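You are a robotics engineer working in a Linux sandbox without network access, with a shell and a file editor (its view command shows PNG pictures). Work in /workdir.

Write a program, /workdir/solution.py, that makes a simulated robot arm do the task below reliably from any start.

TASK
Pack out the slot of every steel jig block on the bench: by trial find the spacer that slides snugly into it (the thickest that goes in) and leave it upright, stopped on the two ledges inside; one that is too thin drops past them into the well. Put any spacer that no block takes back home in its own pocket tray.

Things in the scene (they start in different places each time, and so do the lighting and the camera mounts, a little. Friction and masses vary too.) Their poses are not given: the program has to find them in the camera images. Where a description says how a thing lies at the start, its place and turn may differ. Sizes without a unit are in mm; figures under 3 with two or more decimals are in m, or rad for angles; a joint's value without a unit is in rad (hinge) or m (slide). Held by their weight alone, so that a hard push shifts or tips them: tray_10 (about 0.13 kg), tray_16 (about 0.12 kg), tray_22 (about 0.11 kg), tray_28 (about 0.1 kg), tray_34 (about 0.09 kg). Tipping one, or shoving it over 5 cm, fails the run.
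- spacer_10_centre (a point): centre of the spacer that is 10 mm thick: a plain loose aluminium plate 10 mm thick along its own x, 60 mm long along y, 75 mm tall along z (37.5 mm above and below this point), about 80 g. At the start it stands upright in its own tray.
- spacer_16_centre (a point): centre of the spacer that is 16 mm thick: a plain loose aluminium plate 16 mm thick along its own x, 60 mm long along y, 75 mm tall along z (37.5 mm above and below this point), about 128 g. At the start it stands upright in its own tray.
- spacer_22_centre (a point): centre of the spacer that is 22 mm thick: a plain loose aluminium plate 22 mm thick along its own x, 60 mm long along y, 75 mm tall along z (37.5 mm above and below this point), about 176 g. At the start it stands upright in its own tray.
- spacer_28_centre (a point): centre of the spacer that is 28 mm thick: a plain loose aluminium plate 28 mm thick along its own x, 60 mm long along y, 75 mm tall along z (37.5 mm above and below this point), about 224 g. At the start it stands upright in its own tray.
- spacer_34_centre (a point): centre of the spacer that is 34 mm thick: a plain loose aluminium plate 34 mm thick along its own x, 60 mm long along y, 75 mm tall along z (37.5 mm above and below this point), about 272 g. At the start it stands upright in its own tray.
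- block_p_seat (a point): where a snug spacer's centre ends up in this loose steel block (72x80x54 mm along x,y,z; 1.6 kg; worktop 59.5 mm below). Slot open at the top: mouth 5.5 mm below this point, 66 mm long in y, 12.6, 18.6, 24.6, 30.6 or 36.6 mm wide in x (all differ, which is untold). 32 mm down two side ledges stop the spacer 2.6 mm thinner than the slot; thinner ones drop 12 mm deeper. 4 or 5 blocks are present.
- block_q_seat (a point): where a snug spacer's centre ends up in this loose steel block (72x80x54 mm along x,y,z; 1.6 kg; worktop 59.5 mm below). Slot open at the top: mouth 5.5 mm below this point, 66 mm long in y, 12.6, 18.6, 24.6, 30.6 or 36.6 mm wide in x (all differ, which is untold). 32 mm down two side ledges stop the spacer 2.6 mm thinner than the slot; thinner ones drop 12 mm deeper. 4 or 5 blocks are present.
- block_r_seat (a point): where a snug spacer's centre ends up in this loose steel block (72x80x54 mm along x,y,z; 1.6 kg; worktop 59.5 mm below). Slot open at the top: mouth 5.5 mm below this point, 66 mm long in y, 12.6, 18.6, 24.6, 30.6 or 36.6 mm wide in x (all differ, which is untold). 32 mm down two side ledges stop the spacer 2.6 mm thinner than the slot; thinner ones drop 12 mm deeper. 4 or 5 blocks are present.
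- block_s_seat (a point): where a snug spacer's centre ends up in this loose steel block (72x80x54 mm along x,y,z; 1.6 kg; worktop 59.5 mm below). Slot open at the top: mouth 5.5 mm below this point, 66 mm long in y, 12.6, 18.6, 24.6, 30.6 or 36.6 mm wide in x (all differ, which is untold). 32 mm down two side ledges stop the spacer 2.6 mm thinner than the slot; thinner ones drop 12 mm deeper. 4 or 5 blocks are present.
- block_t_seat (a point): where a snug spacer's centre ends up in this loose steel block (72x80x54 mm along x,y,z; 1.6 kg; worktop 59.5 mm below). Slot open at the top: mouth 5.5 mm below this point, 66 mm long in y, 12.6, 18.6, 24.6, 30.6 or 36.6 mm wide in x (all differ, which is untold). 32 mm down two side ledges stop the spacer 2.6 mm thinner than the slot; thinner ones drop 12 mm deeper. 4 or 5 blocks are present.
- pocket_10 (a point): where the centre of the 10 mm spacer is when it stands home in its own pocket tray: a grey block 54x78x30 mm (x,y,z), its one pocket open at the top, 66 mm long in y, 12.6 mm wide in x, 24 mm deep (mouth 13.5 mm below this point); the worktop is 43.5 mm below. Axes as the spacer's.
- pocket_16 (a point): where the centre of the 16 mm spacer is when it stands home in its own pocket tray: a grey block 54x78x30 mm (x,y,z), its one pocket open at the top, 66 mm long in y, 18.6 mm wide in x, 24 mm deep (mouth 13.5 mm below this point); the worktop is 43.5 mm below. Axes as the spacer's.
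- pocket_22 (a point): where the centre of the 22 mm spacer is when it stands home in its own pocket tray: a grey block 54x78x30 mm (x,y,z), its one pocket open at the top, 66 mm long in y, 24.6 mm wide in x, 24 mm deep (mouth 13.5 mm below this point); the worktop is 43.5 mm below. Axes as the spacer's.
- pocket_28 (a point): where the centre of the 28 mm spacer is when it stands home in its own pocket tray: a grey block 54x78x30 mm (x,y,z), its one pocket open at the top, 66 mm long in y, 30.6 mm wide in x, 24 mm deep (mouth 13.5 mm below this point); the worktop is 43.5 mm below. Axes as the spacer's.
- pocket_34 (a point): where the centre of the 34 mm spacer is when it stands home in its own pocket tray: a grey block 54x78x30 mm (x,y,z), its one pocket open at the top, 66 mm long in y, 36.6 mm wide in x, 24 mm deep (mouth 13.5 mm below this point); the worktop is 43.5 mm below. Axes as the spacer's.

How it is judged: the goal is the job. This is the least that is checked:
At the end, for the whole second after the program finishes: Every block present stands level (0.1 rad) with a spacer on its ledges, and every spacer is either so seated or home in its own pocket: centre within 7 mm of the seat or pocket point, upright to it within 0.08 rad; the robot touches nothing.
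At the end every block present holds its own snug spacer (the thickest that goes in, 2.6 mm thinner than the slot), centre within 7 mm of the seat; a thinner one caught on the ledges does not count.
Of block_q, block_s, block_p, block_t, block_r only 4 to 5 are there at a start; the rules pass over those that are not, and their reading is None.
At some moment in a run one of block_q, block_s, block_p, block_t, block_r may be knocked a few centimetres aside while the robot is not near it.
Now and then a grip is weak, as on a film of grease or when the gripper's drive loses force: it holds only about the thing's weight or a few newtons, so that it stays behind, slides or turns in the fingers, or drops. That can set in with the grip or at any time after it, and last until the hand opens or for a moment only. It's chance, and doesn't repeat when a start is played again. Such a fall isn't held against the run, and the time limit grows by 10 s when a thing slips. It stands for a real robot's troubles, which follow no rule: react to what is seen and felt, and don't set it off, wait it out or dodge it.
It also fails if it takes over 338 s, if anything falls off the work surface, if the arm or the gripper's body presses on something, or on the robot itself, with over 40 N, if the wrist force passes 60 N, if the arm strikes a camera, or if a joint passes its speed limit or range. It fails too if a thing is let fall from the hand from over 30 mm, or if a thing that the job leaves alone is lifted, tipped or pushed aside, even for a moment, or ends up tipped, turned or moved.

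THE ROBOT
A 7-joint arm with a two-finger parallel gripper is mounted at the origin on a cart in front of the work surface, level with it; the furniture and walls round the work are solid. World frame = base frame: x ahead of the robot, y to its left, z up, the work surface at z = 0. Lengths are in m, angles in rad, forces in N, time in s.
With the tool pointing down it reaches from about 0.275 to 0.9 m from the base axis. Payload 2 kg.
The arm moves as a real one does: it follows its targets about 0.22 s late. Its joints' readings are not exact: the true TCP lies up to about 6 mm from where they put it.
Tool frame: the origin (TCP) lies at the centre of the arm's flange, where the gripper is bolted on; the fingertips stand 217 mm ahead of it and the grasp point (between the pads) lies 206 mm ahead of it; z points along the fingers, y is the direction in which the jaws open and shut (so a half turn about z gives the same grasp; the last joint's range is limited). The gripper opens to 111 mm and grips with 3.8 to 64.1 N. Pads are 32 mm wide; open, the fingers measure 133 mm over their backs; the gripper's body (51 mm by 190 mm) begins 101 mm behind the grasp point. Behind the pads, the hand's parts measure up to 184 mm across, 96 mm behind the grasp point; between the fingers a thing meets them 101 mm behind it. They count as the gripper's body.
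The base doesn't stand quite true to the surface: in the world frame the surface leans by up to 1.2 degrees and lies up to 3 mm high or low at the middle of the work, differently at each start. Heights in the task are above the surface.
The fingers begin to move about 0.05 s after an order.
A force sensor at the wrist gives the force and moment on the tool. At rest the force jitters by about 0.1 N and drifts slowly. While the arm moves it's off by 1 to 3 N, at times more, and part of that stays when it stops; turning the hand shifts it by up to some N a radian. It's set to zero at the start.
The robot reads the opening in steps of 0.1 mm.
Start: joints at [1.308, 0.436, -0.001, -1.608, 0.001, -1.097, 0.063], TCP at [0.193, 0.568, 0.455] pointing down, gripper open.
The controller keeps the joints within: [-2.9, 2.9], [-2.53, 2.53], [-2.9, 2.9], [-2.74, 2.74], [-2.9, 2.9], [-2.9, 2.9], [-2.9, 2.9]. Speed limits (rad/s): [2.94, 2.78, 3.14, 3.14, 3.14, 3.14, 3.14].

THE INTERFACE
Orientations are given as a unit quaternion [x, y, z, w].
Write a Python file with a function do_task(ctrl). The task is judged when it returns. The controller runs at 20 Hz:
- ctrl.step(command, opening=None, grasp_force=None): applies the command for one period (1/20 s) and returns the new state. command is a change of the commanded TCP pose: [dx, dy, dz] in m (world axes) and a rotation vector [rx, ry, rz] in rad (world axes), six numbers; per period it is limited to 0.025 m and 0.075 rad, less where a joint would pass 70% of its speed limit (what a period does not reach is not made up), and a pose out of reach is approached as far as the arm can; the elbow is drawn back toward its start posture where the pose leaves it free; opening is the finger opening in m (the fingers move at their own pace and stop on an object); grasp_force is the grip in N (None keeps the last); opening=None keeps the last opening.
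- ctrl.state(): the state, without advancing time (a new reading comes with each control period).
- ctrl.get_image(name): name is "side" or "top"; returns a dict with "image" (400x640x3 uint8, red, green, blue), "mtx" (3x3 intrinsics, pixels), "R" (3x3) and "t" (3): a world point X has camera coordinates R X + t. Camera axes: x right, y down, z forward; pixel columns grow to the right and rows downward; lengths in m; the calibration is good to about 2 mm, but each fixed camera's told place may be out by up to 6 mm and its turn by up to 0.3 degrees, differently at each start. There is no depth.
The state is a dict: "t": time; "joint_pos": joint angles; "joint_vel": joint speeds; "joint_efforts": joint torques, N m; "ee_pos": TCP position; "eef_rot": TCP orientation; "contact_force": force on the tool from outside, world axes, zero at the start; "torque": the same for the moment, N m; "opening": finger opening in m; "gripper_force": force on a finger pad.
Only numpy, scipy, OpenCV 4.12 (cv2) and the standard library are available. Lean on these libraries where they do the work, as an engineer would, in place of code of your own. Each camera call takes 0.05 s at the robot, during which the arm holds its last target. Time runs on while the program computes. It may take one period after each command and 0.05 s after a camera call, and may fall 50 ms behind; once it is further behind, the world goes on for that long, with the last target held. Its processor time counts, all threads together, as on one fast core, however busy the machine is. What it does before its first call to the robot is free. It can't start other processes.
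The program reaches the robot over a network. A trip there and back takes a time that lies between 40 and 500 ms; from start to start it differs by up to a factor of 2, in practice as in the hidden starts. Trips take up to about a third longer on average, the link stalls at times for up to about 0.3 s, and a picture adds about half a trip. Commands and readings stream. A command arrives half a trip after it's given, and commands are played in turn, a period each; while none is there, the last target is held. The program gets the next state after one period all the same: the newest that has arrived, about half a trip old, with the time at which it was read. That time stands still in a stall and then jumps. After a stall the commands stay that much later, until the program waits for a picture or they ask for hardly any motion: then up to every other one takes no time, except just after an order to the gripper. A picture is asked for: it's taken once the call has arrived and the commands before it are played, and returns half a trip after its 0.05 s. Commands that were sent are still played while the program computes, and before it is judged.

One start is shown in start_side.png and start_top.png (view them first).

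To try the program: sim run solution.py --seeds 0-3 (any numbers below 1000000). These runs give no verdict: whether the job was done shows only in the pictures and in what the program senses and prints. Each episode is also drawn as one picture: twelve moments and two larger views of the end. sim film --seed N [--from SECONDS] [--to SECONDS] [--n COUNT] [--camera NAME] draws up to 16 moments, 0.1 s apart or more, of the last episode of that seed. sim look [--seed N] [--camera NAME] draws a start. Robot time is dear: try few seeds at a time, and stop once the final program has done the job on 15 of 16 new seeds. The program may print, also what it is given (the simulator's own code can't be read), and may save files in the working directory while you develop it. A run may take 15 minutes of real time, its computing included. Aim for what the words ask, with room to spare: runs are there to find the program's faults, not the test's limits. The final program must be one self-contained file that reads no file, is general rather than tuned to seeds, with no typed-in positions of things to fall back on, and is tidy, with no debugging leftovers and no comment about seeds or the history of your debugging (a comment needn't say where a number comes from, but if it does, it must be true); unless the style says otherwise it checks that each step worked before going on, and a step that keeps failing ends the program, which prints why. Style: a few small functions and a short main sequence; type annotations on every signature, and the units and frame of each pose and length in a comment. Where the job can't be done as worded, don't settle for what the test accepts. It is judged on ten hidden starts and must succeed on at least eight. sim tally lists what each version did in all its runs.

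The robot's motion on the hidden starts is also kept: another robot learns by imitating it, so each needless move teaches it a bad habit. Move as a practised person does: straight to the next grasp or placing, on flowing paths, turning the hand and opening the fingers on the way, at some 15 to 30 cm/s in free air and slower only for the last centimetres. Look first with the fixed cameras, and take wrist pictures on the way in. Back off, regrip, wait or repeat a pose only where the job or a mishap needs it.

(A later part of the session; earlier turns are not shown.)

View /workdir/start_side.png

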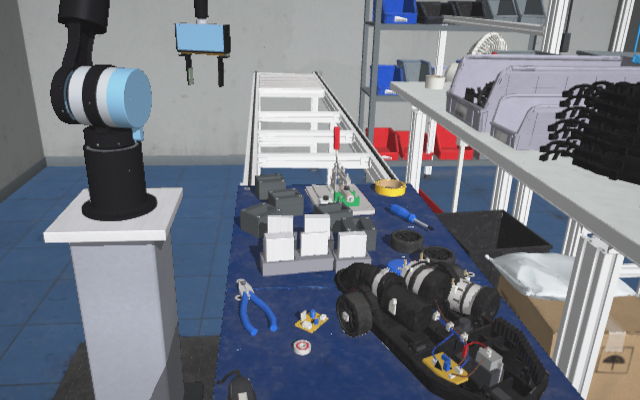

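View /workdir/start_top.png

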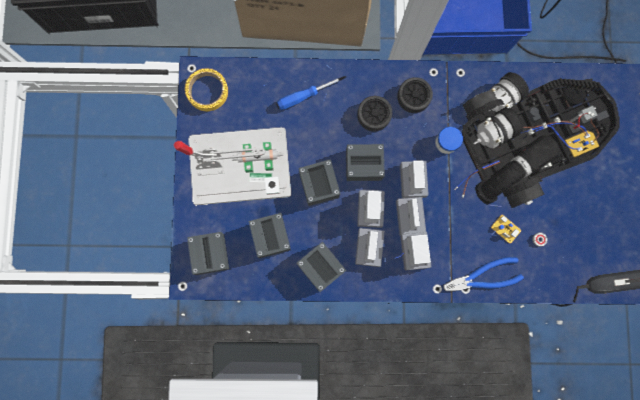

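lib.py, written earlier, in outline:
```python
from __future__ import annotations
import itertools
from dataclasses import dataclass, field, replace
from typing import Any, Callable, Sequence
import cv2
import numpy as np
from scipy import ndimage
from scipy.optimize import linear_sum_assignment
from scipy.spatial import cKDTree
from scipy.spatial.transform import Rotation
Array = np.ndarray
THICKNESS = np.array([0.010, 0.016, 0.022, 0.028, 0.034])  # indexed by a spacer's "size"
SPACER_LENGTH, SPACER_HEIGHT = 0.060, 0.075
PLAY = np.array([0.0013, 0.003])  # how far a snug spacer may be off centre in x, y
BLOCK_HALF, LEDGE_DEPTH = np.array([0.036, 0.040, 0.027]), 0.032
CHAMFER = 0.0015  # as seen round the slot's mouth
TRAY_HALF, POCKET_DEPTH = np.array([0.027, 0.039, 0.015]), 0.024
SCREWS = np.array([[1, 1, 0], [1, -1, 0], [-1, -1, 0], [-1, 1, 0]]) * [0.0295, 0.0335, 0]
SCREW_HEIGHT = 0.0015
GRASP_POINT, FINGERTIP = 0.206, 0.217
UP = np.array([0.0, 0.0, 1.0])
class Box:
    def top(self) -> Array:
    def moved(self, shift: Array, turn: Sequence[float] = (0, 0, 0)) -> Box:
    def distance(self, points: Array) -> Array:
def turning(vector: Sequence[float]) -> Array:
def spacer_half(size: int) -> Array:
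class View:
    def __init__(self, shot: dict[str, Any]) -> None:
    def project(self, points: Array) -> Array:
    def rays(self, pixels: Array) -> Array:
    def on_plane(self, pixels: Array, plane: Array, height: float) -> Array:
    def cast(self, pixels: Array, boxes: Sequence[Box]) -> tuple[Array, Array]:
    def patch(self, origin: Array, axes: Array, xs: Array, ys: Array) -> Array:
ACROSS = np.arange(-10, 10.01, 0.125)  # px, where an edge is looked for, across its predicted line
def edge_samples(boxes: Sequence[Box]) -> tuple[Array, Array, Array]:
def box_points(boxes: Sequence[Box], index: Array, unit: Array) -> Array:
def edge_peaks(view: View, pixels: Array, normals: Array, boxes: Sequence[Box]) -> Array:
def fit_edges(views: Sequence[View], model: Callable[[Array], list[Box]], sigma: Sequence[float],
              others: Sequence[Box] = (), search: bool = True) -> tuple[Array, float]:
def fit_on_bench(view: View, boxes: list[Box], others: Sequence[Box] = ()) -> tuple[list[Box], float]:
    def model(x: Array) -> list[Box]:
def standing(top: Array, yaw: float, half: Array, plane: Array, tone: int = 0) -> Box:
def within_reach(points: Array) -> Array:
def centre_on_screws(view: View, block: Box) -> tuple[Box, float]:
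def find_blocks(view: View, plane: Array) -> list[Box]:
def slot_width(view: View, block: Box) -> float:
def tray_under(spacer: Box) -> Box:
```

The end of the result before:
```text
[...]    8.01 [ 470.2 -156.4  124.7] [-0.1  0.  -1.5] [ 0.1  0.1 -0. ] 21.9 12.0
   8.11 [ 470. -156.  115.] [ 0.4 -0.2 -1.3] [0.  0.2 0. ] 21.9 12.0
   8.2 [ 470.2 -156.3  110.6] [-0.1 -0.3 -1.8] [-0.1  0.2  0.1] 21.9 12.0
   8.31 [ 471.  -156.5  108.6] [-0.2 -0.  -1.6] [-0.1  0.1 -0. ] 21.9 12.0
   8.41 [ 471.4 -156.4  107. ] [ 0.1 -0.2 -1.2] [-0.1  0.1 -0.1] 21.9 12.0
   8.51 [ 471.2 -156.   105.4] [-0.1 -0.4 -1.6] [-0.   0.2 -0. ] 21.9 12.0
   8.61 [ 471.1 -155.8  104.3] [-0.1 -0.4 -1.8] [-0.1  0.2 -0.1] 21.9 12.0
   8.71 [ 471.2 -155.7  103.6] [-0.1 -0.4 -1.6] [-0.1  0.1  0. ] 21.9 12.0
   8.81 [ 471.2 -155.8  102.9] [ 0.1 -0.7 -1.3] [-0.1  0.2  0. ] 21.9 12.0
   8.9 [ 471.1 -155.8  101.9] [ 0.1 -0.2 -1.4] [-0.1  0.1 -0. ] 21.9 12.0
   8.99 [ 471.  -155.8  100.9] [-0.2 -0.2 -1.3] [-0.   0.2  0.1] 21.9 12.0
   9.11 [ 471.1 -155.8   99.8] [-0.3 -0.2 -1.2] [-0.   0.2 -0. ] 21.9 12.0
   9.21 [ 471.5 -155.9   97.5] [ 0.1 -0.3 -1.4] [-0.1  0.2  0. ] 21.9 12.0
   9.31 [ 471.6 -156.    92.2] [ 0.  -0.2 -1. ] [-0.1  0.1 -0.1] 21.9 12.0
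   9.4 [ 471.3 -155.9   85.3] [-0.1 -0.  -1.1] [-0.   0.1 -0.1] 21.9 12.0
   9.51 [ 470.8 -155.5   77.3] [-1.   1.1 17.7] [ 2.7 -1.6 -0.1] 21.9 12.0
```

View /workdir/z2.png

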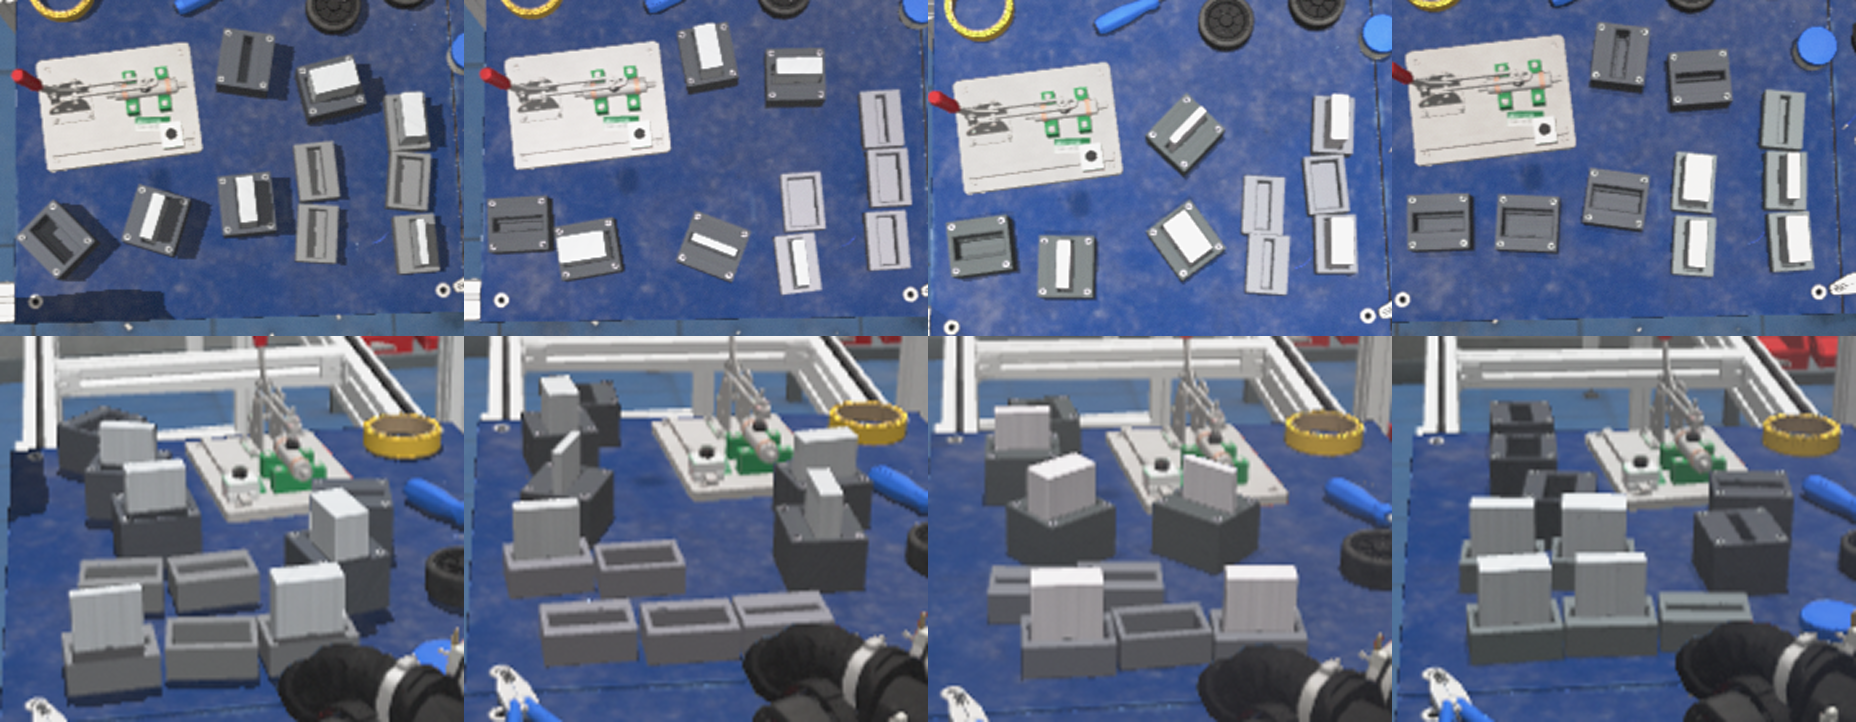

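```bash
cd /workdir; cat p1.py p2.py > lib.py; cat > t8.py <<'E'
from lib import *
import pickle,sys,glob,io,contextlib
np.set_printoptions(linewidth=200,suppress=True,precision=2)
class C:
    def __init__(s,p): s.p=list(p)
    def get_image(s,n): return s.p.pop(0)[1]
def rd(s):
    R=Rotation.from_quat(s['eef_rot']).as_matrix(); return R,s['ee_pos']+.206*R[:,2]
for f in sys.argv[1:]:
    log,pics=pickle.load(open(f'data/{f}.pkl','rb')); sc=survey(C(pics))
    tops=[p for p in pics if p[0]=='top'][2:]
    for i in range(1,len(tops)-1,2):
        s=tops[i][2];R,p=rd(s)
        if p[2]>.1: continue
        k=np.argmin([b.distance(p) for b in sc.blocks]); b=sc.blocks[k]; size=np.argmin(abs(s['opening']-.016-THICKNESS))
        d=np.r_[fit_edges([View(tops[i][1])],lambda x:hand_boxes(R,p+[*x,.003],s['opening']),[.007]*2)[0],0]
        # hand at ledge contact
        l=[l for l in log[:tops[i][3]] if l['opening']<THICKNESS[size]+.001][-8]; R2,p2=rd(l)
        best=[]
        for t in tops[i+1:]:
            sp=seated(b,size,.032); lid=Box(sp.axes,sp.top,sp.half*[1,1,.01],1)
            (l2,),q=fit_on_bench(View(t[1]),[lid]); best.append((q,l2.centre-lid.centre))
        q,e=max(best,key=lambda x:x[0])
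        h=(p2+d-b.top)@b.axes
        print('  ',b.top[:2]*1e3,'xaxis',b.axes[:2,0],'q%.2f'%q,'spacer in slot',(e@b.axes)[:2]*1e3,'hand(vision) in slot',h[:2]*1e3, ' x-diff world',(e@b.axes-h)[0]*b.axes[:2,0]*1e3,' y-diff world',(e@b.axes-h)[1]*b.axes[:2,1]*1e3)
E
python3 t8.py r22428 r22592 r24695 r24677 r24574 r24624
```

```text
plane [-0.    0.01  0.  ] widths [0.03 0.04 0.01 0.02]
   [ 655.51 -276.24] xaxis [-0.95 -0.31] q0.91 spacer in slot [-0.41  1.66] hand(vision) in slot [-0.41  2.72]  x-diff world [0. 0.]  y-diff world [-0.33  1.01]
   [451.06  92.89] xaxis [-0.98 -0.18] q0.88 spacer in slot [ 0.51 -0.75] hand(vision) in slot [1.64 0.37]  x-diff world [1.11 0.2 ]  y-diff world [-0.2  1.1]
plane [-0.02  0.    0.  ] widths [0.03 0.03 0.02 0.04 0.01]
   [ 464.73 -156.88] xaxis [-0.98 -0.19] q0.92 spacer in slot [0.56 0.12] hand(vision) in slot [1.38 1.04]  x-diff world [0.8  0.16]  y-diff world [-0.18  0.91]
   [ 657.78 -270.2 ] xaxis [-0.99  0.12] q0.91 spacer in slot [-0.19  0.7 ] hand(vision) in slot [ 0.93 -1.5 ]  x-diff world [ 1.12 -0.14]  y-diff world [-0.27 -2.19]
   [ 607.81 -166.32] xaxis [-0.13  0.99] q0.90 spacer in slot [ 0.31 -0.69] hand(vision) in slot [1.73 0.1 ]  x-diff world [ 0.19 -1.41]  y-diff world [0.79 0.1 ]
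   [442.79 -38.93] xaxis [-0.93  0.35] q0.94 spacer in slot [ 1.47 -0.86] hand(vision) in slot [ 1.44 -0.67]  x-diff world [-0.03  0.01]  y-diff world [0.06 0.17]
plane [0.01 0.02 0.  ] widths [0.01 0.03 0.04 0.02 0.03]
   [ 476.56 -154.69] xaxis [-0.07  1.  ] q0.89 spacer in slot [-0.32 -0.75] hand(vision) in slot [-0.38 -0.85]  x-diff world [-0.    0.06]  y-diff world [-0.1  -0.01]
   [ 635.4 -275.7] xaxis [-0.98 -0.21] q0.92 spacer in slot [-1.33  1.21] hand(vision) in slot [-0.03  1.05]  x-diff world [1.27 0.28]  y-diff world [ 0.03 -0.16]
   [458.19 -31.97] xaxis [0.32 0.95] q0.92 spacer in slot [ 0.33 -0.65] hand(vision) in slot [ 0.24 -1.03]  x-diff world [0.03 0.08]  y-diff world [-0.36  0.12]
plane [ 0.02 -0.   -0.02] widths [0.02 0.03 0.03 0.01 0.04]
   [ 649.6  -275.84] xaxis [-1. -0.] q0.95 spacer in slot [-1.6   0.84] hand(vision) in slot [-1.61 -0.43]  x-diff world [-0.01 -0.  ]  y-diff world [ 0.   -1.26]
   [429.5  -34.33] xaxis [-0.99 -0.15] q0.37 spacer in slot [-0.4  -0.74] hand(vision) in slot [ 1.61 -0.31]  x-diff world [1.98 0.31]  y-diff world [-0.07  0.42]
   [ 416.21 -159.04] xaxis [-0.93  0.37] q0.95 spacer in slot [0.12 1.31] hand(vision) in slot [ 0.91 -0.37]  x-diff world [ 0.74 -0.29]  y-diff world [-0.62 -1.56]
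   [ 680.08 -154.48] xaxis [-0.18  0.98] q0.92 spacer in slot [-1.41  0.42] hand(vision) in slot [ 0.02 -0.29]  x-diff world [ 0.25 -1.41]  y-diff world [-0.7  -0.12]
plane [-0.01  0.    0.01] widths [0.04 0.02 0.03 0.01]
   [ 593.65 -181.92] xaxis [0.71 0.7 ] q0.91 spacer in slot [-0.21 -1.73] hand(vision) in slot [-0.6  -1.19]  x-diff world [0.28 0.27]  y-diff world [ 0.38 -0.39]
   [ 449.57 -176.72] xaxis [-0.57  0.82] q0.94 spacer in slot [-1.66 -0.22] hand(vision) in slot [-0.32  0.04]  x-diff world [ 0.76 -1.1 ]  y-diff world [0.21 0.15]
   [420.46 -19.3 ] xaxis [0.04 1.  ] q0.80 spacer in slot [ 0.01 -0.2 ] hand(vision) in slot [-0.23 -1.  ]  x-diff world [0.01 0.24]  y-diff world [-0.8   0.03]
plane [0.   0.02 0.01] widths [0.02 0.03 0.03 0.04 0.01]
   [ 528.91 -170.48] xaxis [0.19 0.98] q0.92 spacer in slot [-0.47 -0.11] hand(vision) in slot [ 0.61 -1.01]  x-diff world [-0.21 -1.06]  y-diff world [-0.89  0.17]
   [ 657.91 -210.26] xaxis [-0.88 -0.48] q0.95 spacer in slot [-0.65  0.44] hand(vision) in slot [-1.11  1.29]  x-diff world [-0.4  -0.22]  y-diff world [-0.41  0.74]
   [ 423.12 -145.2 ] xaxis [-0.99  0.12] q0.91 spacer in slot [-1.32  0.52] hand(vision) in slot [-0.71  0.07]  x-diff world [ 0.61 -0.07]  y-diff world [-0.05 -0.45]
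   [454.04 -39.45] xaxis [-0.98  0.21] q0.93 spacer in slot [-1.02  0.45] hand(vision) in slot [-0.05 -1.35]  x-diff world [ 0.95 -0.21]  y-diff world [-0.38 -1.76]
```

```bash
cd /workdir; cat > kin.py <<'E'
import pickle,glob,numpy as np
from scipy.spatial.transform import Rotation as Ro
from scipy.optimize import least_squares
np.set_printoptions(linewidth=200,suppress=True,precision=3)
L=[]
for f in glob.glob('data/r*.pkl')+['data/e2.pkl']: L+=pickle.load(open(f,'rb'))[0][::15]
Q=np.array([l['joint_pos'] for l in L]);P=np.array([l['ee_pos'] for l in L]);R=Ro.from_quat([l['eef_rot'] for l in L]).as_matrix()
print(Q.min(0),Q.max(0))
import itertools
def chain(Q,sg):
    M=np.tile(np.eye(3),(len(Q),1,1));out=[]
    for j in range(7):
        ax=np.eye(3)[2 if j%2==0 else 1]*sg[j]
        M=M@Ro.from_rotvec(Q[:,j:j+1]*ax).as_matrix(); out.append(M)
    return out
best=[]
for sg in itertools.product((1,-1),repeat=7):
    T=np.einsum('nji,njk->nik',chain(Q,sg)[-1],R); best.append((T.std(0).sum(),sg,T.mean(0)))
best.sort(key=lambda b:b[0]); print(best[0],best[1][:2])
Ms=chain(Q,best[0][1])
A=np.concatenate([np.tile(np.eye(3)[:,2:],(len(Q),1,1))]+[Ms[j][:,:,[0,1,2]] if j in(1,3,5) else Ms[j][:,:,[0]] for j in (0,1,3,5)],2).reshape(len(Q)*3,-1)
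x=np.linalg.lstsq(A,P.ravel(),rcond=1e-7)[0];print(x,np.std(A@x-P.ravel())*1e3)
E
python3 kin.py
```

```text
[-1.5    0.04  -0.482 -2.253 -0.626 -1.112 -2.894] [ 1.308  0.828  1.196 -1.364  0.311 -0.477  2.208]
(np.float64(1.4920763617039986e-15), (1, 1, 1, -1, 1, -1, 1), array([[-1., -0., -0.],
       [ 0., -1., -0.],
       [-0., -0.,  1.]])) (np.float64(0.08736227130472565), (1, -1, 1, 1, 1, 1, 1))
[ 0.308 -0.    -0.     0.09   0.528  0.    -0.078  0.422 -0.    -0.05   0.138] 1.262474235309836e-12
```

```bash
cd /workdir; cat > kin2.py <<'E'
import numpy as np,cv2
from scipy.spatial.transform import Rotation as Ro
np.set_printoptions(linewidth=200,suppress=True,precision=2)
AX=np.array([[0,0,1],[0,1,0],[0,0,1],[0,-1,0],[0,0,1],[0,-1,0],[0,0,1.]])
LK=np.array([[0,0,.308],[0,.09,.528],[0,0,0],[0,-.078,.422],[0,0,0],[0,-.05,.138],[0,0,.206]])
Q0=np.array([1.308,.436,-.001,-1.608,.001,-1.097,.063])
def fk(q):
    R=np.eye(3);p=np.zeros(3);A=[];O=[]
    for a,l,x in zip(AX,LK,q):
        A.append(R@a);O.append(p);R=R@cv2.Rodrigues(a*x)[0];p=p+R@l
    A,O=np.array(A),np.array(O)
    return R@np.diag([-1,-1,1]),p,np.r_[np.cross(A,p-O).T,A.T],O
def go(q,R1,p1,n=30):
    R0,p0,_,_=fk(q);rv=Ro.from_matrix(R1@R0.T).as_rotvec();mx=0
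    for u in np.linspace(0,1,n+1)[1:]:
        R,p,J,O=fk(q); e=np.r_[p0+u*(p1-p0)-p,Ro.from_matrix(Ro.from_rotvec(rv*u).as_matrix()@R0@R.T).as_rotvec()]
        Ji=np.linalg.pinv(J);dq=Ji@e+(np.eye(7)-Ji@J)@(Q0-q)*.03;q=q+dq;mx=max(mx,abs(dq).max())
    return q,mx
if __name__=='__main__':
  print(fk(Q0)[:2])
  for p in([.42,.08,.1],[.42,-.16,.1],[.45,-.35,.05],[.55,-.2,.05],[.66,-.2,.1]):
    p=np.array(p);az=np.arctan2(p[1],p[0]);Rd=Ro.from_rotvec([0,0,az]).as_matrix()@np.diag([1,-1,-1])
    q,_=go(Q0,Rd,p,60);print(p,q)
    for a in range(0,360,45):
        d=az+np.radians(a); T=Ro.from_rotvec(np.radians(50)*np.array([-np.sin(d),np.cos(d),0])).as_matrix()
        q2,mx=go(q,T@Rd,p);O=fk(q2)[3];print('   wrist toward',a,q2,'max speed',round(mx*20,2),'wrist',O[5],'elbow',O[3])
E
python3 kin2.py; python3 - <<'E'
import pickle,numpy as np
log=pickle.load(open('/workdir/data/r24624.pkl','rb'))[0]
for l in log[::60]: print(np.round(l['joint_pos'],2))
E
```

```text
(array([[ 0.32,  0.95, -0.  ],
       [ 0.95, -0.32,  0.  ],
       [ 0.  , -0.  , -1.  ]]), array([0.19, 0.57, 0.25]))
[0.42 0.08 0.1 ] [ 0.55  0.48 -0.35 -2.1   0.28 -0.61 -0.18]
   wrist toward 0 [ 0.35  0.94 -0.19 -1.48  0.14 -1.61 -0.08] max speed 0.78 wrist [0.67 0.18 0.32] elbow [0.37 0.23 0.62]
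   wrist toward 45 [ 0.79  0.97 -0.41 -1.62 -0.09 -1.37  0.28] max speed 0.68 wrist [0.54 0.34 0.3 ] elbow [0.24 0.37 0.61]
   wrist toward 90 [ 1.32  1.06 -0.77 -1.96 -0.11 -0.79  0.61] max speed 0.85 wrist [0.34 0.36 0.29] elbow [0.03 0.47 0.57]
   wrist toward 135 [ 1.59  1.18 -0.92 -2.36  0.46  0.09  0.43] max speed 0.93 wrist [0.19 0.26 0.29] elbow [-0.1   0.49  0.51]
   wrist toward 180 [ 0.34  0.72  0.11 -2.88  0.23  1.33  0.04] max speed 2.33 wrist [0.15 0.08 0.32] elbow [0.3 0.2 0.7]
   wrist toward 225 [-0.42  0.61 -0.1  -2.39  1.55 -0.93 -2.17] max speed 1.93 wrist [ 0.32 -0.16  0.33] elbow [ 0.31 -0.04  0.74]
   wrist toward 270 [-0.3   0.7  -0.02 -1.96  0.83 -1.17 -1.13] max speed 0.87 wrist [ 0.51 -0.16  0.34] elbow [ 0.35 -0.02  0.71]
   wrist toward 315 [-0.01  0.85 -0.07 -1.61  0.44 -1.5  -0.49] max speed 0.69 wrist [ 0.66 -0.02  0.33] elbow [0.4  0.09 0.66]
[ 0.42 -0.16  0.1 ] [ 0.07  0.55 -0.46 -2.02  0.39 -0.66 -0.29]
   wrist toward 0 [-0.16  1.   -0.28 -1.39  0.19 -1.66 -0.13] max speed 0.77 wrist [ 0.69 -0.21  0.32] elbow [0.45 0.02 0.59]
   wrist toward 45 [ 0.27  1.03 -0.51 -1.54 -0.02 -1.4   0.19] max speed 0.66 wrist [ 0.66 -0.01  0.3 ] elbow [0.41 0.21 0.58]
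   wrist toward 90 [ 0.76  1.13 -0.84 -1.89 -0.01 -0.8   0.5 ] max speed 0.77 wrist [0.5  0.12 0.29] elbow [0.28 0.39 0.53]
   wrist toward 135 [ 1.    1.18 -0.93 -2.31  0.52  0.07  0.33] max speed 0.76 wrist [0.32 0.12 0.29] elbow [0.19 0.46 0.51]
   wrist toward 180 [-0.25  0.66  0.12 -2.82  0.22  1.22 -0.  ] max speed 2.04 wrist [ 0.19 -0.02  0.32] elbow [0.34 0.01 0.72]
   wrist toward 225 [-0.84  0.64 -0.22 -2.33  1.57 -0.99 -2.12] max speed 1.75 wrist [ 0.21 -0.31  0.33] elbow [ 0.28 -0.17  0.73]
   wrist toward 270 [-0.76  0.74 -0.13 -1.89  0.88 -1.24 -1.14] max speed 0.81 wrist [ 0.37 -0.41  0.34] elbow [ 0.32 -0.18  0.7 ]
   wrist toward 315 [-0.5   0.9  -0.16 -1.53  0.5  -1.56 -0.52] max speed 0.65 wrist [ 0.57 -0.37  0.33] elbow [ 0.41 -0.12  0.64]
[ 0.45 -0.35  0.05] [-0.32  0.77 -0.42 -1.74  0.44 -0.72 -0.31]
   wrist toward 0 [-0.54  1.22 -0.2  -0.96  0.17 -1.85 -0.06] max speed 0.81 wrist [ 0.69 -0.47  0.27] elbow [ 0.47 -0.18  0.49]
   wrist toward 45 [-0.16  1.23 -0.46 -1.16 -0.04 -1.55  0.17] max speed 0.61 wrist [ 0.72 -0.27  0.25] elbow [0.51 0.01 0.49]
   wrist toward 90 [ 0.28  1.27 -0.81 -1.6  -0.   -0.86  0.45] max speed 0.61 wrist [ 0.61 -0.11  0.24] elbow [0.46 0.22 0.47]
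   wrist toward 135 [ 0.47  1.28 -0.9  -2.06  0.53  0.05  0.26] max speed 0.72 wrist [ 0.44 -0.06  0.24] elbow [0.41 0.31 0.46]
   wrist toward 180 [-0.64  0.74  0.13 -2.53  0.17  1.   -0.08] max speed 1.4 wrist [ 0.27 -0.15  0.27] elbow [ 0.34 -0.14  0.7 ]
   wrist toward 225 [-1.19  0.75  0.06 -2.13  1.63 -0.78 -2.01] max speed 1.69 wrist [ 0.2  -0.43  0.28] elbow [ 0.22 -0.3   0.69]
   wrist toward 270 [-1.05  0.9  -0.02 -1.62  0.87 -1.22 -0.97] max speed 0.66 wrist [ 0.33 -0.57  0.29] elbow [ 0.29 -0.31  0.63]
   wrist toward 315 [-0.83  1.1  -0.07 -1.16  0.49 -1.67 -0.38] max speed 0.66 wrist [ 0.53 -0.59  0.29] elbow [ 0.38 -0.28  0.55]
[ 0.55 -0.2   0.05] [-0.05  0.76 -0.35 -1.72  0.37 -0.73 -0.25]
   wrist toward 0 [-0.25  1.23 -0.13 -0.9   0.13 -1.89 -0.02] max speed 0.83 wrist [ 0.82 -0.24  0.27] elbow [ 0.5  -0.04  0.48]
   wrist toward 45 [ 0.11  1.22 -0.4  -1.12 -0.08 -1.58  0.2 ] max speed 0.59 wrist [ 0.79 -0.04  0.25] elbow [0.48 0.14 0.49]
   wrist toward 90 [ 0.55  1.25 -0.77 -1.58 -0.07 -0.88  0.49] max speed 0.61 wrist [0.63 0.08 0.24] elbow [0.38 0.34 0.48]
   wrist toward 135 [ 0.76  1.29 -0.9  -2.03  0.47  0.04  0.31] max speed 0.72 wrist [0.45 0.07 0.24] elbow [0.3  0.42 0.46]
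   wrist toward 180 [-0.32  0.73  0.11 -2.49  0.16  0.96 -0.08] max speed 1.36 wrist [ 0.32 -0.06  0.27] elbow [ 0.36 -0.03  0.7 ]
   wrist toward 225 [-1.05  0.74  0.31 -2.14  1.58 -0.62 -1.99] max speed 1.73 wrist [ 0.34 -0.35  0.29] elbow [ 0.25 -0.27  0.7 ]
   wrist toward 270 [-0.78  0.9   0.06 -1.6   0.82 -1.2  -0.91] max speed 0.65 wrist [ 0.5  -0.44  0.29] elbow [ 0.36 -0.23  0.64]
   wrist toward 315 [-0.54  1.1  -0.   -1.12  0.45 -1.68 -0.33] max speed 0.67 wrist [ 0.7  -0.41  0.29] elbow [ 0.45 -0.17  0.55]
[ 0.66 -0.2   0.1 ] [-0.05  0.83 -0.34 -1.4   0.3  -0.96 -0.16]
   wrist toward 0 [-0.26  1.51  0.1  -0.07 -0.04 -2.43  0.07] max speed 2.86 wrist [ 0.92 -0.23  0.32] elbow [ 0.53 -0.05  0.34]
   wrist toward 45 [ 0.03  1.32 -0.3  -0.67 -0.2  -1.89  0.15] max speed 0.68 wrist [ 0.89 -0.03  0.3 ] elbow [0.51 0.11 0.44]
   wrist toward 90 [ 0.44  1.21 -0.68 -1.3  -0.2  -1.08  0.46] max speed 0.48 wrist [0.72 0.09 0.29] elbow [0.41 0.29 0.5 ]
   wrist toward 135 [ 0.69  1.24 -0.96 -1.82  0.23 -0.12  0.41] max speed 0.69 wrist [0.54 0.07 0.29] elbow [0.33 0.39 0.48]
   wrist toward 180 [-0.32  0.62  0.14 -2.24  0.21  0.6  -0.18] max speed 1.22 wrist [ 0.43 -0.08  0.33] elbow [ 0.32 -0.01  0.74]
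   wrist toward 225 [-0.84  0.7   0.26 -1.89  1.35 -0.63 -1.55] max speed 1.32 wrist [ 0.46 -0.34  0.35] elbow [ 0.29 -0.19  0.71]
   wrist toward 270 [-0.68  0.94  0.09 -1.31  0.77 -1.33 -0.68] max speed 0.51 wrist [ 0.62 -0.44  0.35] elbow [ 0.39 -0.2   0.62]
   wrist toward 315 [-0.51  1.23  0.13 -0.67  0.4  -1.96 -0.11] max speed 0.67 wrist [ 0.81 -0.4   0.35] elbow [ 0.48 -0.16  0.49]
[ 1.31  0.44 -0.   -1.61  0.   -1.1   0.06]
[ 0.26  0.29 -0.47 -2.17  0.22 -0.73 -0.66]
[-0.33  0.46 -0.21 -2.02  0.19 -0.68 -0.73]
[-0.19  0.56 -0.1  -1.83  0.11 -0.76 -0.16]
[-0.35  0.51 -0.05 -1.85  0.07 -0.79 -0.3 ]
[-0.19  0.71 -0.14 -1.41  0.13 -1.03  0.69]
[-0.26  0.78 -0.   -1.49  0.03 -0.88  0.79]
[-0.69  0.58  0.12 -1.7  -0.06 -0.88 -0.54]
[-0.37  0.38  0.13 -2.16 -0.04 -0.61 -1.67]
[-0.47  0.56 -0.26 -1.8   0.22 -0.82 -0.98]
[-0.25  0.27  0.1  -2.05  0.   -0.82 -1.23]
[-0.02  0.46  0.   -2.13  0.05 -0.54 -1.42]
[-0.47  0.83 -0.13 -1.46  0.15 -0.87 -0.61]
[ 0.32  0.35 -0.11 -2.04  0.09 -0.74  0.46]
[ 0.31  0.47 -0.08 -2.1   0.11 -0.57  0.45]
```

```bash
cd /workdir; cat > probe.py <<'E'

Arm.learn=lambda *a: None
_rel=release
def release(arm,scene):
    p=arm.in_world(arm.target); b=min(scene.blocks,key=lambda b:b.distance(p.point))
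    arm.glide([(p.shifted(UP*.025),.08)]); arm.wait(.9)
    base=arm.target; c=[]
    for s in(1,-1):
        d=b.axes[:,0]*s; F=[]
        for i in range(6): arm.step(); F.append(np.cross(arm.state['torque'],UP)@d/-.26)
        f0=np.mean(F); rec=[]
        for i in range(50):
            arm.step(base.shifted(d*.00012*i)); f=np.cross(arm.state['torque'],UP)@d/-.26-f0
            r=arm.in_world(arm.reading()); rec.append(((r.point+.054*r.axes[:,2]-b.top)@b.axes[:,0],f))
            if abs(f)>1.: break
        rec=np.array(rec); k=np.nonzero(np.abs(rec[:,1])<.35)[0]; c.append(rec[k[-1] if len(k) else 0,0]*1e3)
        arm.glide([(arm.in_world(base),.02)]); arm.wait(.6)
    print('PROBE',b.top[:2],'xaxis',b.axes[:2,0],'walls',np.round(c,2),'bias world',-np.mean(c)*b.axes[:2,0])
    arm.glide([(p.shifted(UP*.003),.08)]); arm.wait(.3)
    _rel(arm,scene)
E
cat p1.py p2.py probe.py wrap.py > dev.py; sim run dev.py --seeds 8-11 | grep -E "^seed.*(ran|stop)|PROBE|stopped|log|lower"
```

```text
seed 8: ran (52.01 s, 0.12 s of it while the program computed)
    lower [0. 0.] (np.float64(0.00046691728302148387), array([-1.4429,  0.7103, 10.9202,  0.2692,  0.4438, -0.0018])) 9.1167
    lower [-0.0021  0.    ] (np.float64(5.982286932096748e-05), array([-1.7251,  2.537 , 19.2656,  0.6627,  0.343 , -0.0009])) 10.1583
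    lower [-0.0042  0.    ] (np.float64(-2.8230371286231773e-05), array([-2.3667,  2.5273, 18.0905,  0.5434,  0.5165, -0.0106])) 11.2583
    lower [0.0021 0.    ] (np.float64(0.031950800089125396), array([-3.9127,  0.7993, 20.5733,  0.3208,  0.7451, -0.0061])) 13.5083
    PROBE [ 0.6137 -0.2012] xaxis [-0.1941  0.981 ] walls [2.7  0.57] bias world [ 0.3166 -1.5997]
    lower [0. 0.] (np.float64(0.030887903421131273), array([-2.656 ,  0.9081, 25.9672,  0.185 ,  0.649 ,  0.0291])) 27.65
    PROBE [ 0.4556 -0.1574] xaxis [-0.9994  0.0325] walls [2.44 0.68] bias world [ 1.559  -0.0506]
    lower [0. 0.] (np.float64(-0.0012090546507137283), array([-1.107 ,  0.6639, 22.6936,  0.2238,  0.4745, -0.0346])) 41.1667
    lower [-0.0021  0.    ] (np.float64(0.0005629301145739458), array([-1.9044,  1.5022, 23.4592,  0.4417,  0.757 , -0.0266])) 42.325
    lower [-0.0042  0.    ] (np.float64(0.0006658113222308972), array([-1.4472,  1.0825, 14.4844,  0.2503,  0.5323, -0.0133])) 43.7667
    lower [-0.0063  0.    ] (np.float64(0.0011235662926808933), array([-1.4102,  1.3233, 22.0617,  0.4947,  0.5032, -0.006 ])) 45.0167
    lower [-0.006   0.0051] (np.float64(0.0008128669755891521), array([-1.2167,  1.3161, 18.6248,  0.3627,  0.4811, -0.0058])) 46.2667
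    stopped: Failure('refused') 46.2667
    log data/r28458.pkl
seed 9: ran (64.98 s, 0.14 s of it while the program computed)
    lower [0. 0.] (np.float64(0.03337342861597003), array([-2.3548,  2.5067, 13.7643,  0.4771,  0.685 , -0.0567])) 10.5333
    PROBE [ 0.6502 -0.2704] xaxis [-0.996  -0.0886] walls [2.18 0.02] bias world [1.0972 0.0976]
    lower [0. 0.] (np.float64(0.0016401909827968649), array([-1.356 ,  1.5229, 12.2255,  0.3179,  0.4141, -0.0247])) 24.1
    lower [0.0021 0.    ] (np.float64(0.03201760487514207), array([-3.1802,  0.5738, 16.5655,  0.1311,  0.5873, -0.005 ])) 26.4417
    PROBE [ 0.5483 -0.1697] xaxis [-0.1188  0.9929] walls [3.27 1.  ] bias world [ 0.2533 -2.1168]
    lower [0. 0.] (np.float64(0.032302801306396976), array([-2.2114,  2.3362, 24.1491,  0.4754,  0.5673,  0.0077])) 41.0583
    PROBE [ 0.467  -0.0332] xaxis [-0.9812 -0.1924] walls [2.45 0.02] bias world [1.211  0.2374]
    lower [0. 0.] (np.float64(0.004393773084375879), array([-0.125 , -3.2234, 10.629 , -0.5651,  0.216 ,  0.0598])) 55.2167
    lower [-0.0021  0.    ] (np.float64(-0.00038458556416730007), array([-0.8716,  0.5046, 11.917 ,  0.1991,  0.1125,  0.0019])) 56.8167
    lower [0.0006 0.0039] None 59.7667
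    stopped: Failure('sank') 59.7667
    log data/r28672.pkl
seed 10: ran (74.7 s, 0.17 s of it while the program computed)
    lower [0. 0.] (np.float64(0.03330774866240128), array([-1.6433,  2.5044, 15.014 ,  0.5716,  0.4524, -0.0261])) 10.55
    PROBE [ 0.6527 -0.2783] xaxis [0.4356 0.9002] walls [0.43 0.45] bias world [-0.1922 -0.3972]
    lower [0. 0.] (np.float64(0.03282856618200129), array([-1.3691,  2.3873, 20.4021,  0.7223,  0.471 , -0.0296])) 24.3583
    PROBE [ 0.5052 -0.1556] xaxis [-0.7768  0.6295] walls [2.72 0.29] bias world [ 1.1692 -0.9476]
    lower [0. 0.] (np.float64(0.03282297780836176), array([-1.5539,  0.6939, 12.8987,  0.3182,  0.5272, -0.0098])) 38.25
    PROBE [ 0.6821 -0.1604] xaxis [-0.7446  0.6673] walls [ 1.95 -0.23] bias world [ 0.6419 -0.5753]
    lower [0. 0.] (np.float64(0.000757356530728912), array([-3.0916,  1.7254, 17.739 ,  0.4713,  0.5423,  0.0322])) 51.3917
    lower [0.0021 0.    ] (np.float64(0.03191078619512859), array([-0.8385,  1.9546, 27.7381,  0.4124,  0.6179, -0.0035])) 53.8417
    PROBE [ 0.4554 -0.0401] xaxis [-0.9865 -0.1633] walls [2.54 2.88] bias world [2.6689 0.4417]
    lower [0. 0.] (np.float64(0.0007845130772272785), array([-1.936 ,  2.0227, 16.8253,  0.3667,  0.4121,  0.0004])) 66.1
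    lower [ 0.0021 -0.0003] (np.float64(0.0006648268215349484), array([-1.6429,  0.6511, 13.3714,  0.2426,  0.2139, -0.0013])) 66.95
    lower [ 0.0042 -0.0003] (np.float64(0.0002219706052474652), array([-3.7355,  1.0245, 26.3142,  0.2222,  0.896 , -0.0038])) 67.8083
    lower [ 0.0063 -0.0006] (np.float64(0.00018949506115939604), array([-3.5924,  0.9326, 25.03  ,  0.237 ,  0.8645,  0.0176])) 68.6583
    lower [ 0.009  -0.0009] (np.float64(0.0002217451287130321), array([-3.6102,  0.3536, 24.8707,  0.1772,  0.8395,  0.0007])) 69.5917
    stopped: Failure('refused') 69.5917
    log data/r28623.pkl
seed 11: ran (47.48 s, 0.14 s of it while the program computed)
    lower [0. 0.] (np.float64(0.0334618027081754), array([-1.8808,  1.7818, 15.4802,  0.6325,  0.5677,  0.0001])) 11.225
    PROBE [ 0.594  -0.2751] xaxis [-0.9875  0.1574] walls [ 0.7  -1.72] bias world [-0.5008  0.0799]
    lower [0. 0.] (np.float64(0.02797825274927266), array([-3.1723,  2.4615, 25.3988,  0.6866,  0.5814,  0.002 ])) 25.3083
    PROBE [ 0.4492 -0.0134] xaxis [-0.7547  0.6561] walls [ 1.06 -1.31] bias world [-0.0917  0.0797]
    lower [0. 0.] None 41.2917
    stopped: Failure('sank') 41.2917
    log data/r28411.pkl
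```

```bash
cd /workdir; cat > t9.py <<'E'
from lib import *
import pickle,sys
np.set_printoptions(linewidth=200,suppress=True,precision=2)
rows=[]
for f in sys.argv[1:]:
    log,pics=pickle.load(open(f'data/{f}.pkl','rb'))
    tops=[p for p in pics if p[0]=='top']
    print(f,[Rotation.from_quat(p[2]['eef_rot']).as_matrix()[:2,1] for p in tops[3::2]])
    rows.append(np.hstack([cv2.resize(p[1]['image'][100:310,170:460],None,fx=1.6,fy=1.6) for p in [tops[0]]+tops[-3:]]))
cv2.imwrite('z1.png',np.vstack(rows)[...,::-1])
E
python3 t9.py r28458 r28672 r28623 r28411
```

View /workdir/z1.png

```text
r28458 [array([ 0.19, -0.98]), array([ 1.  , -0.03]), array([-1.  , -0.06])]
r28672 [array([-1.  , -0.09]), array([ 0.12, -0.99]), array([-0.98, -0.19]), array([-0.99, -0.11])]
r28623 [array([-0.44, -0.9 ]), array([ 0.78, -0.63]), array([ 0.74, -0.67]), array([-0.99, -0.16]), array([-0.9 , -0.43])]
r28411 [array([ 0.99, -0.16]), array([ 0.75, -0.66]), array([ 1.  , -0.04])]
```

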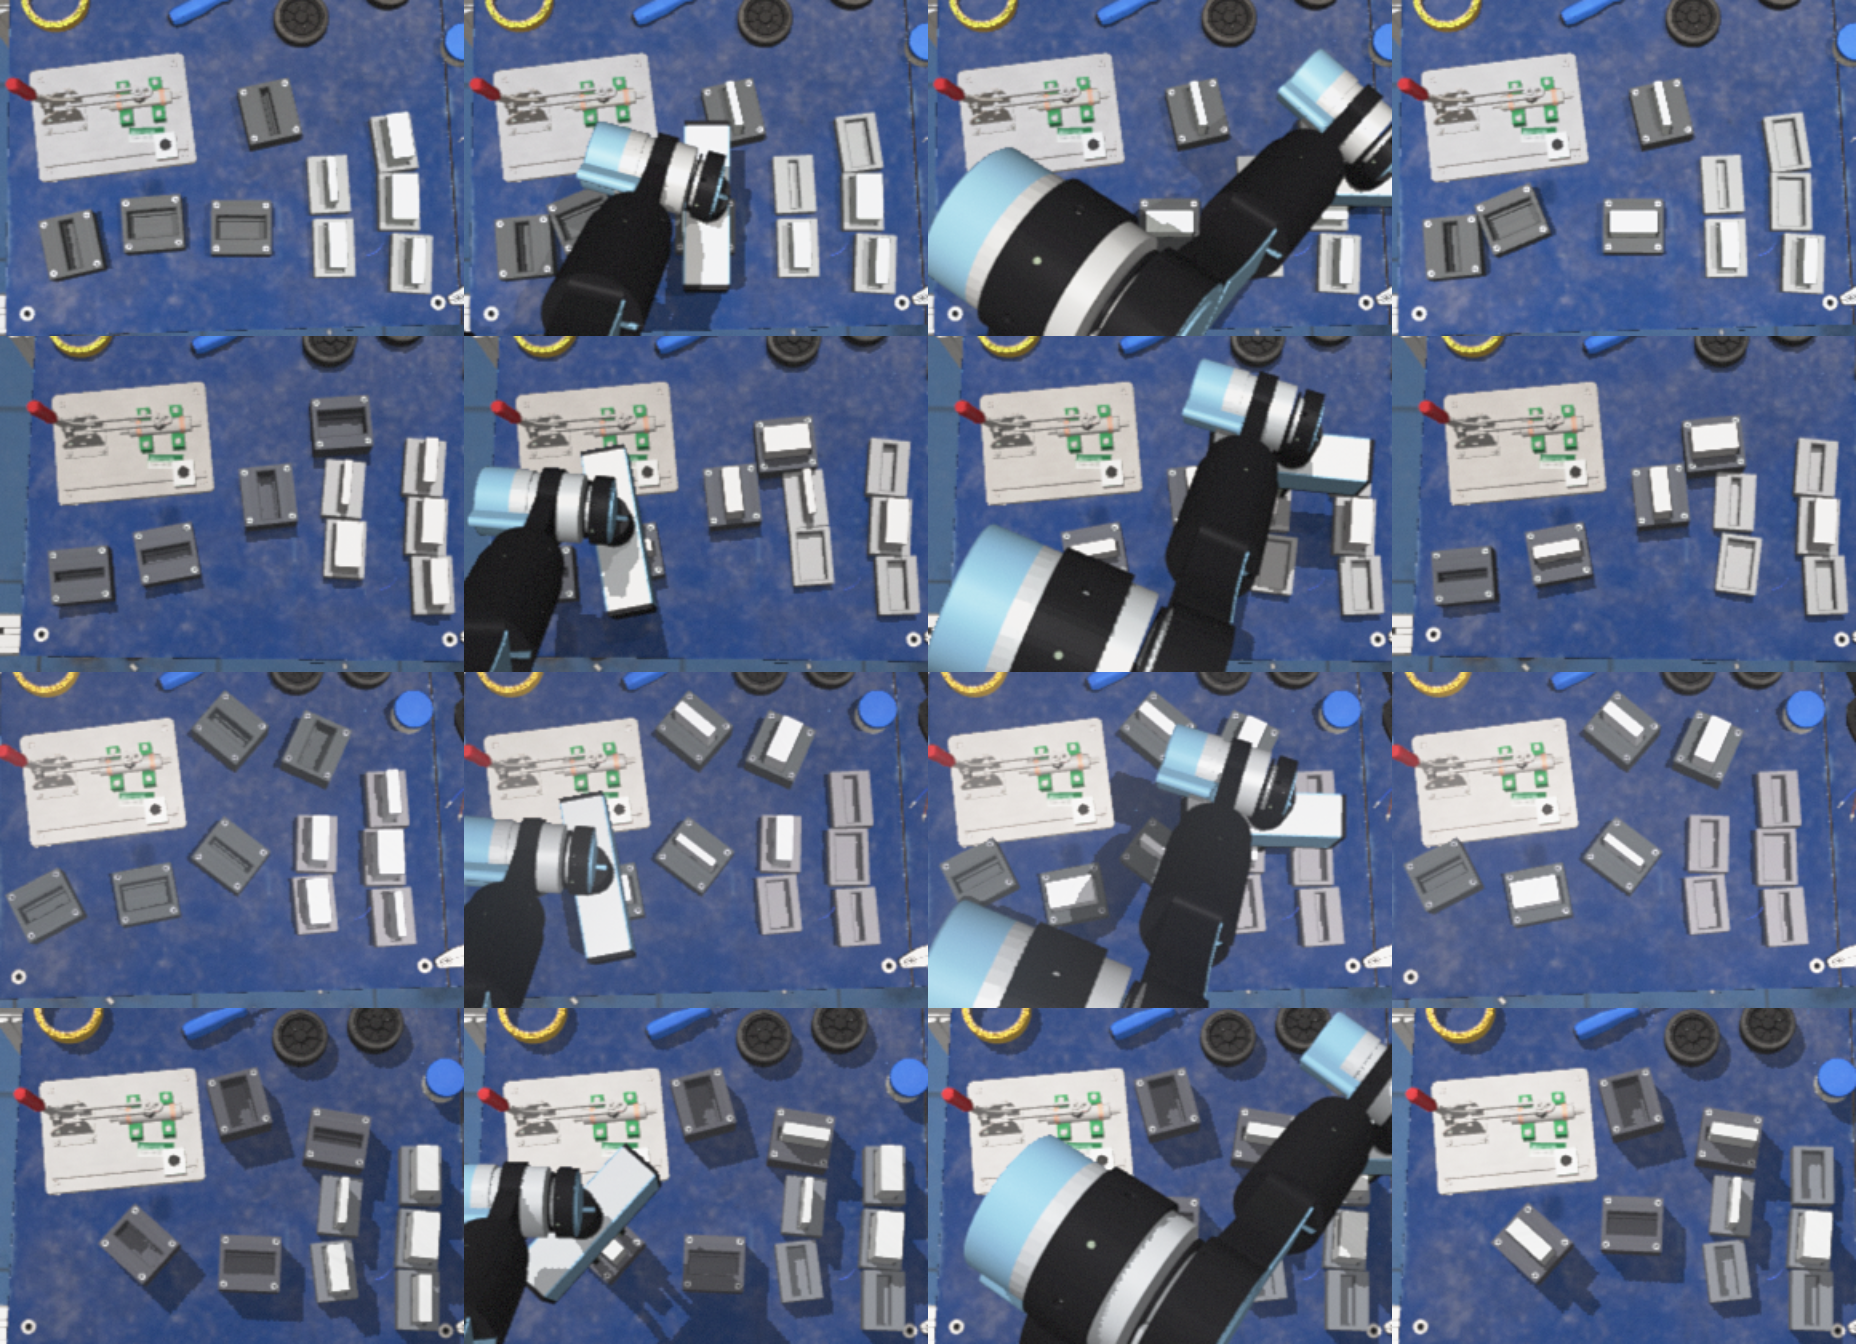

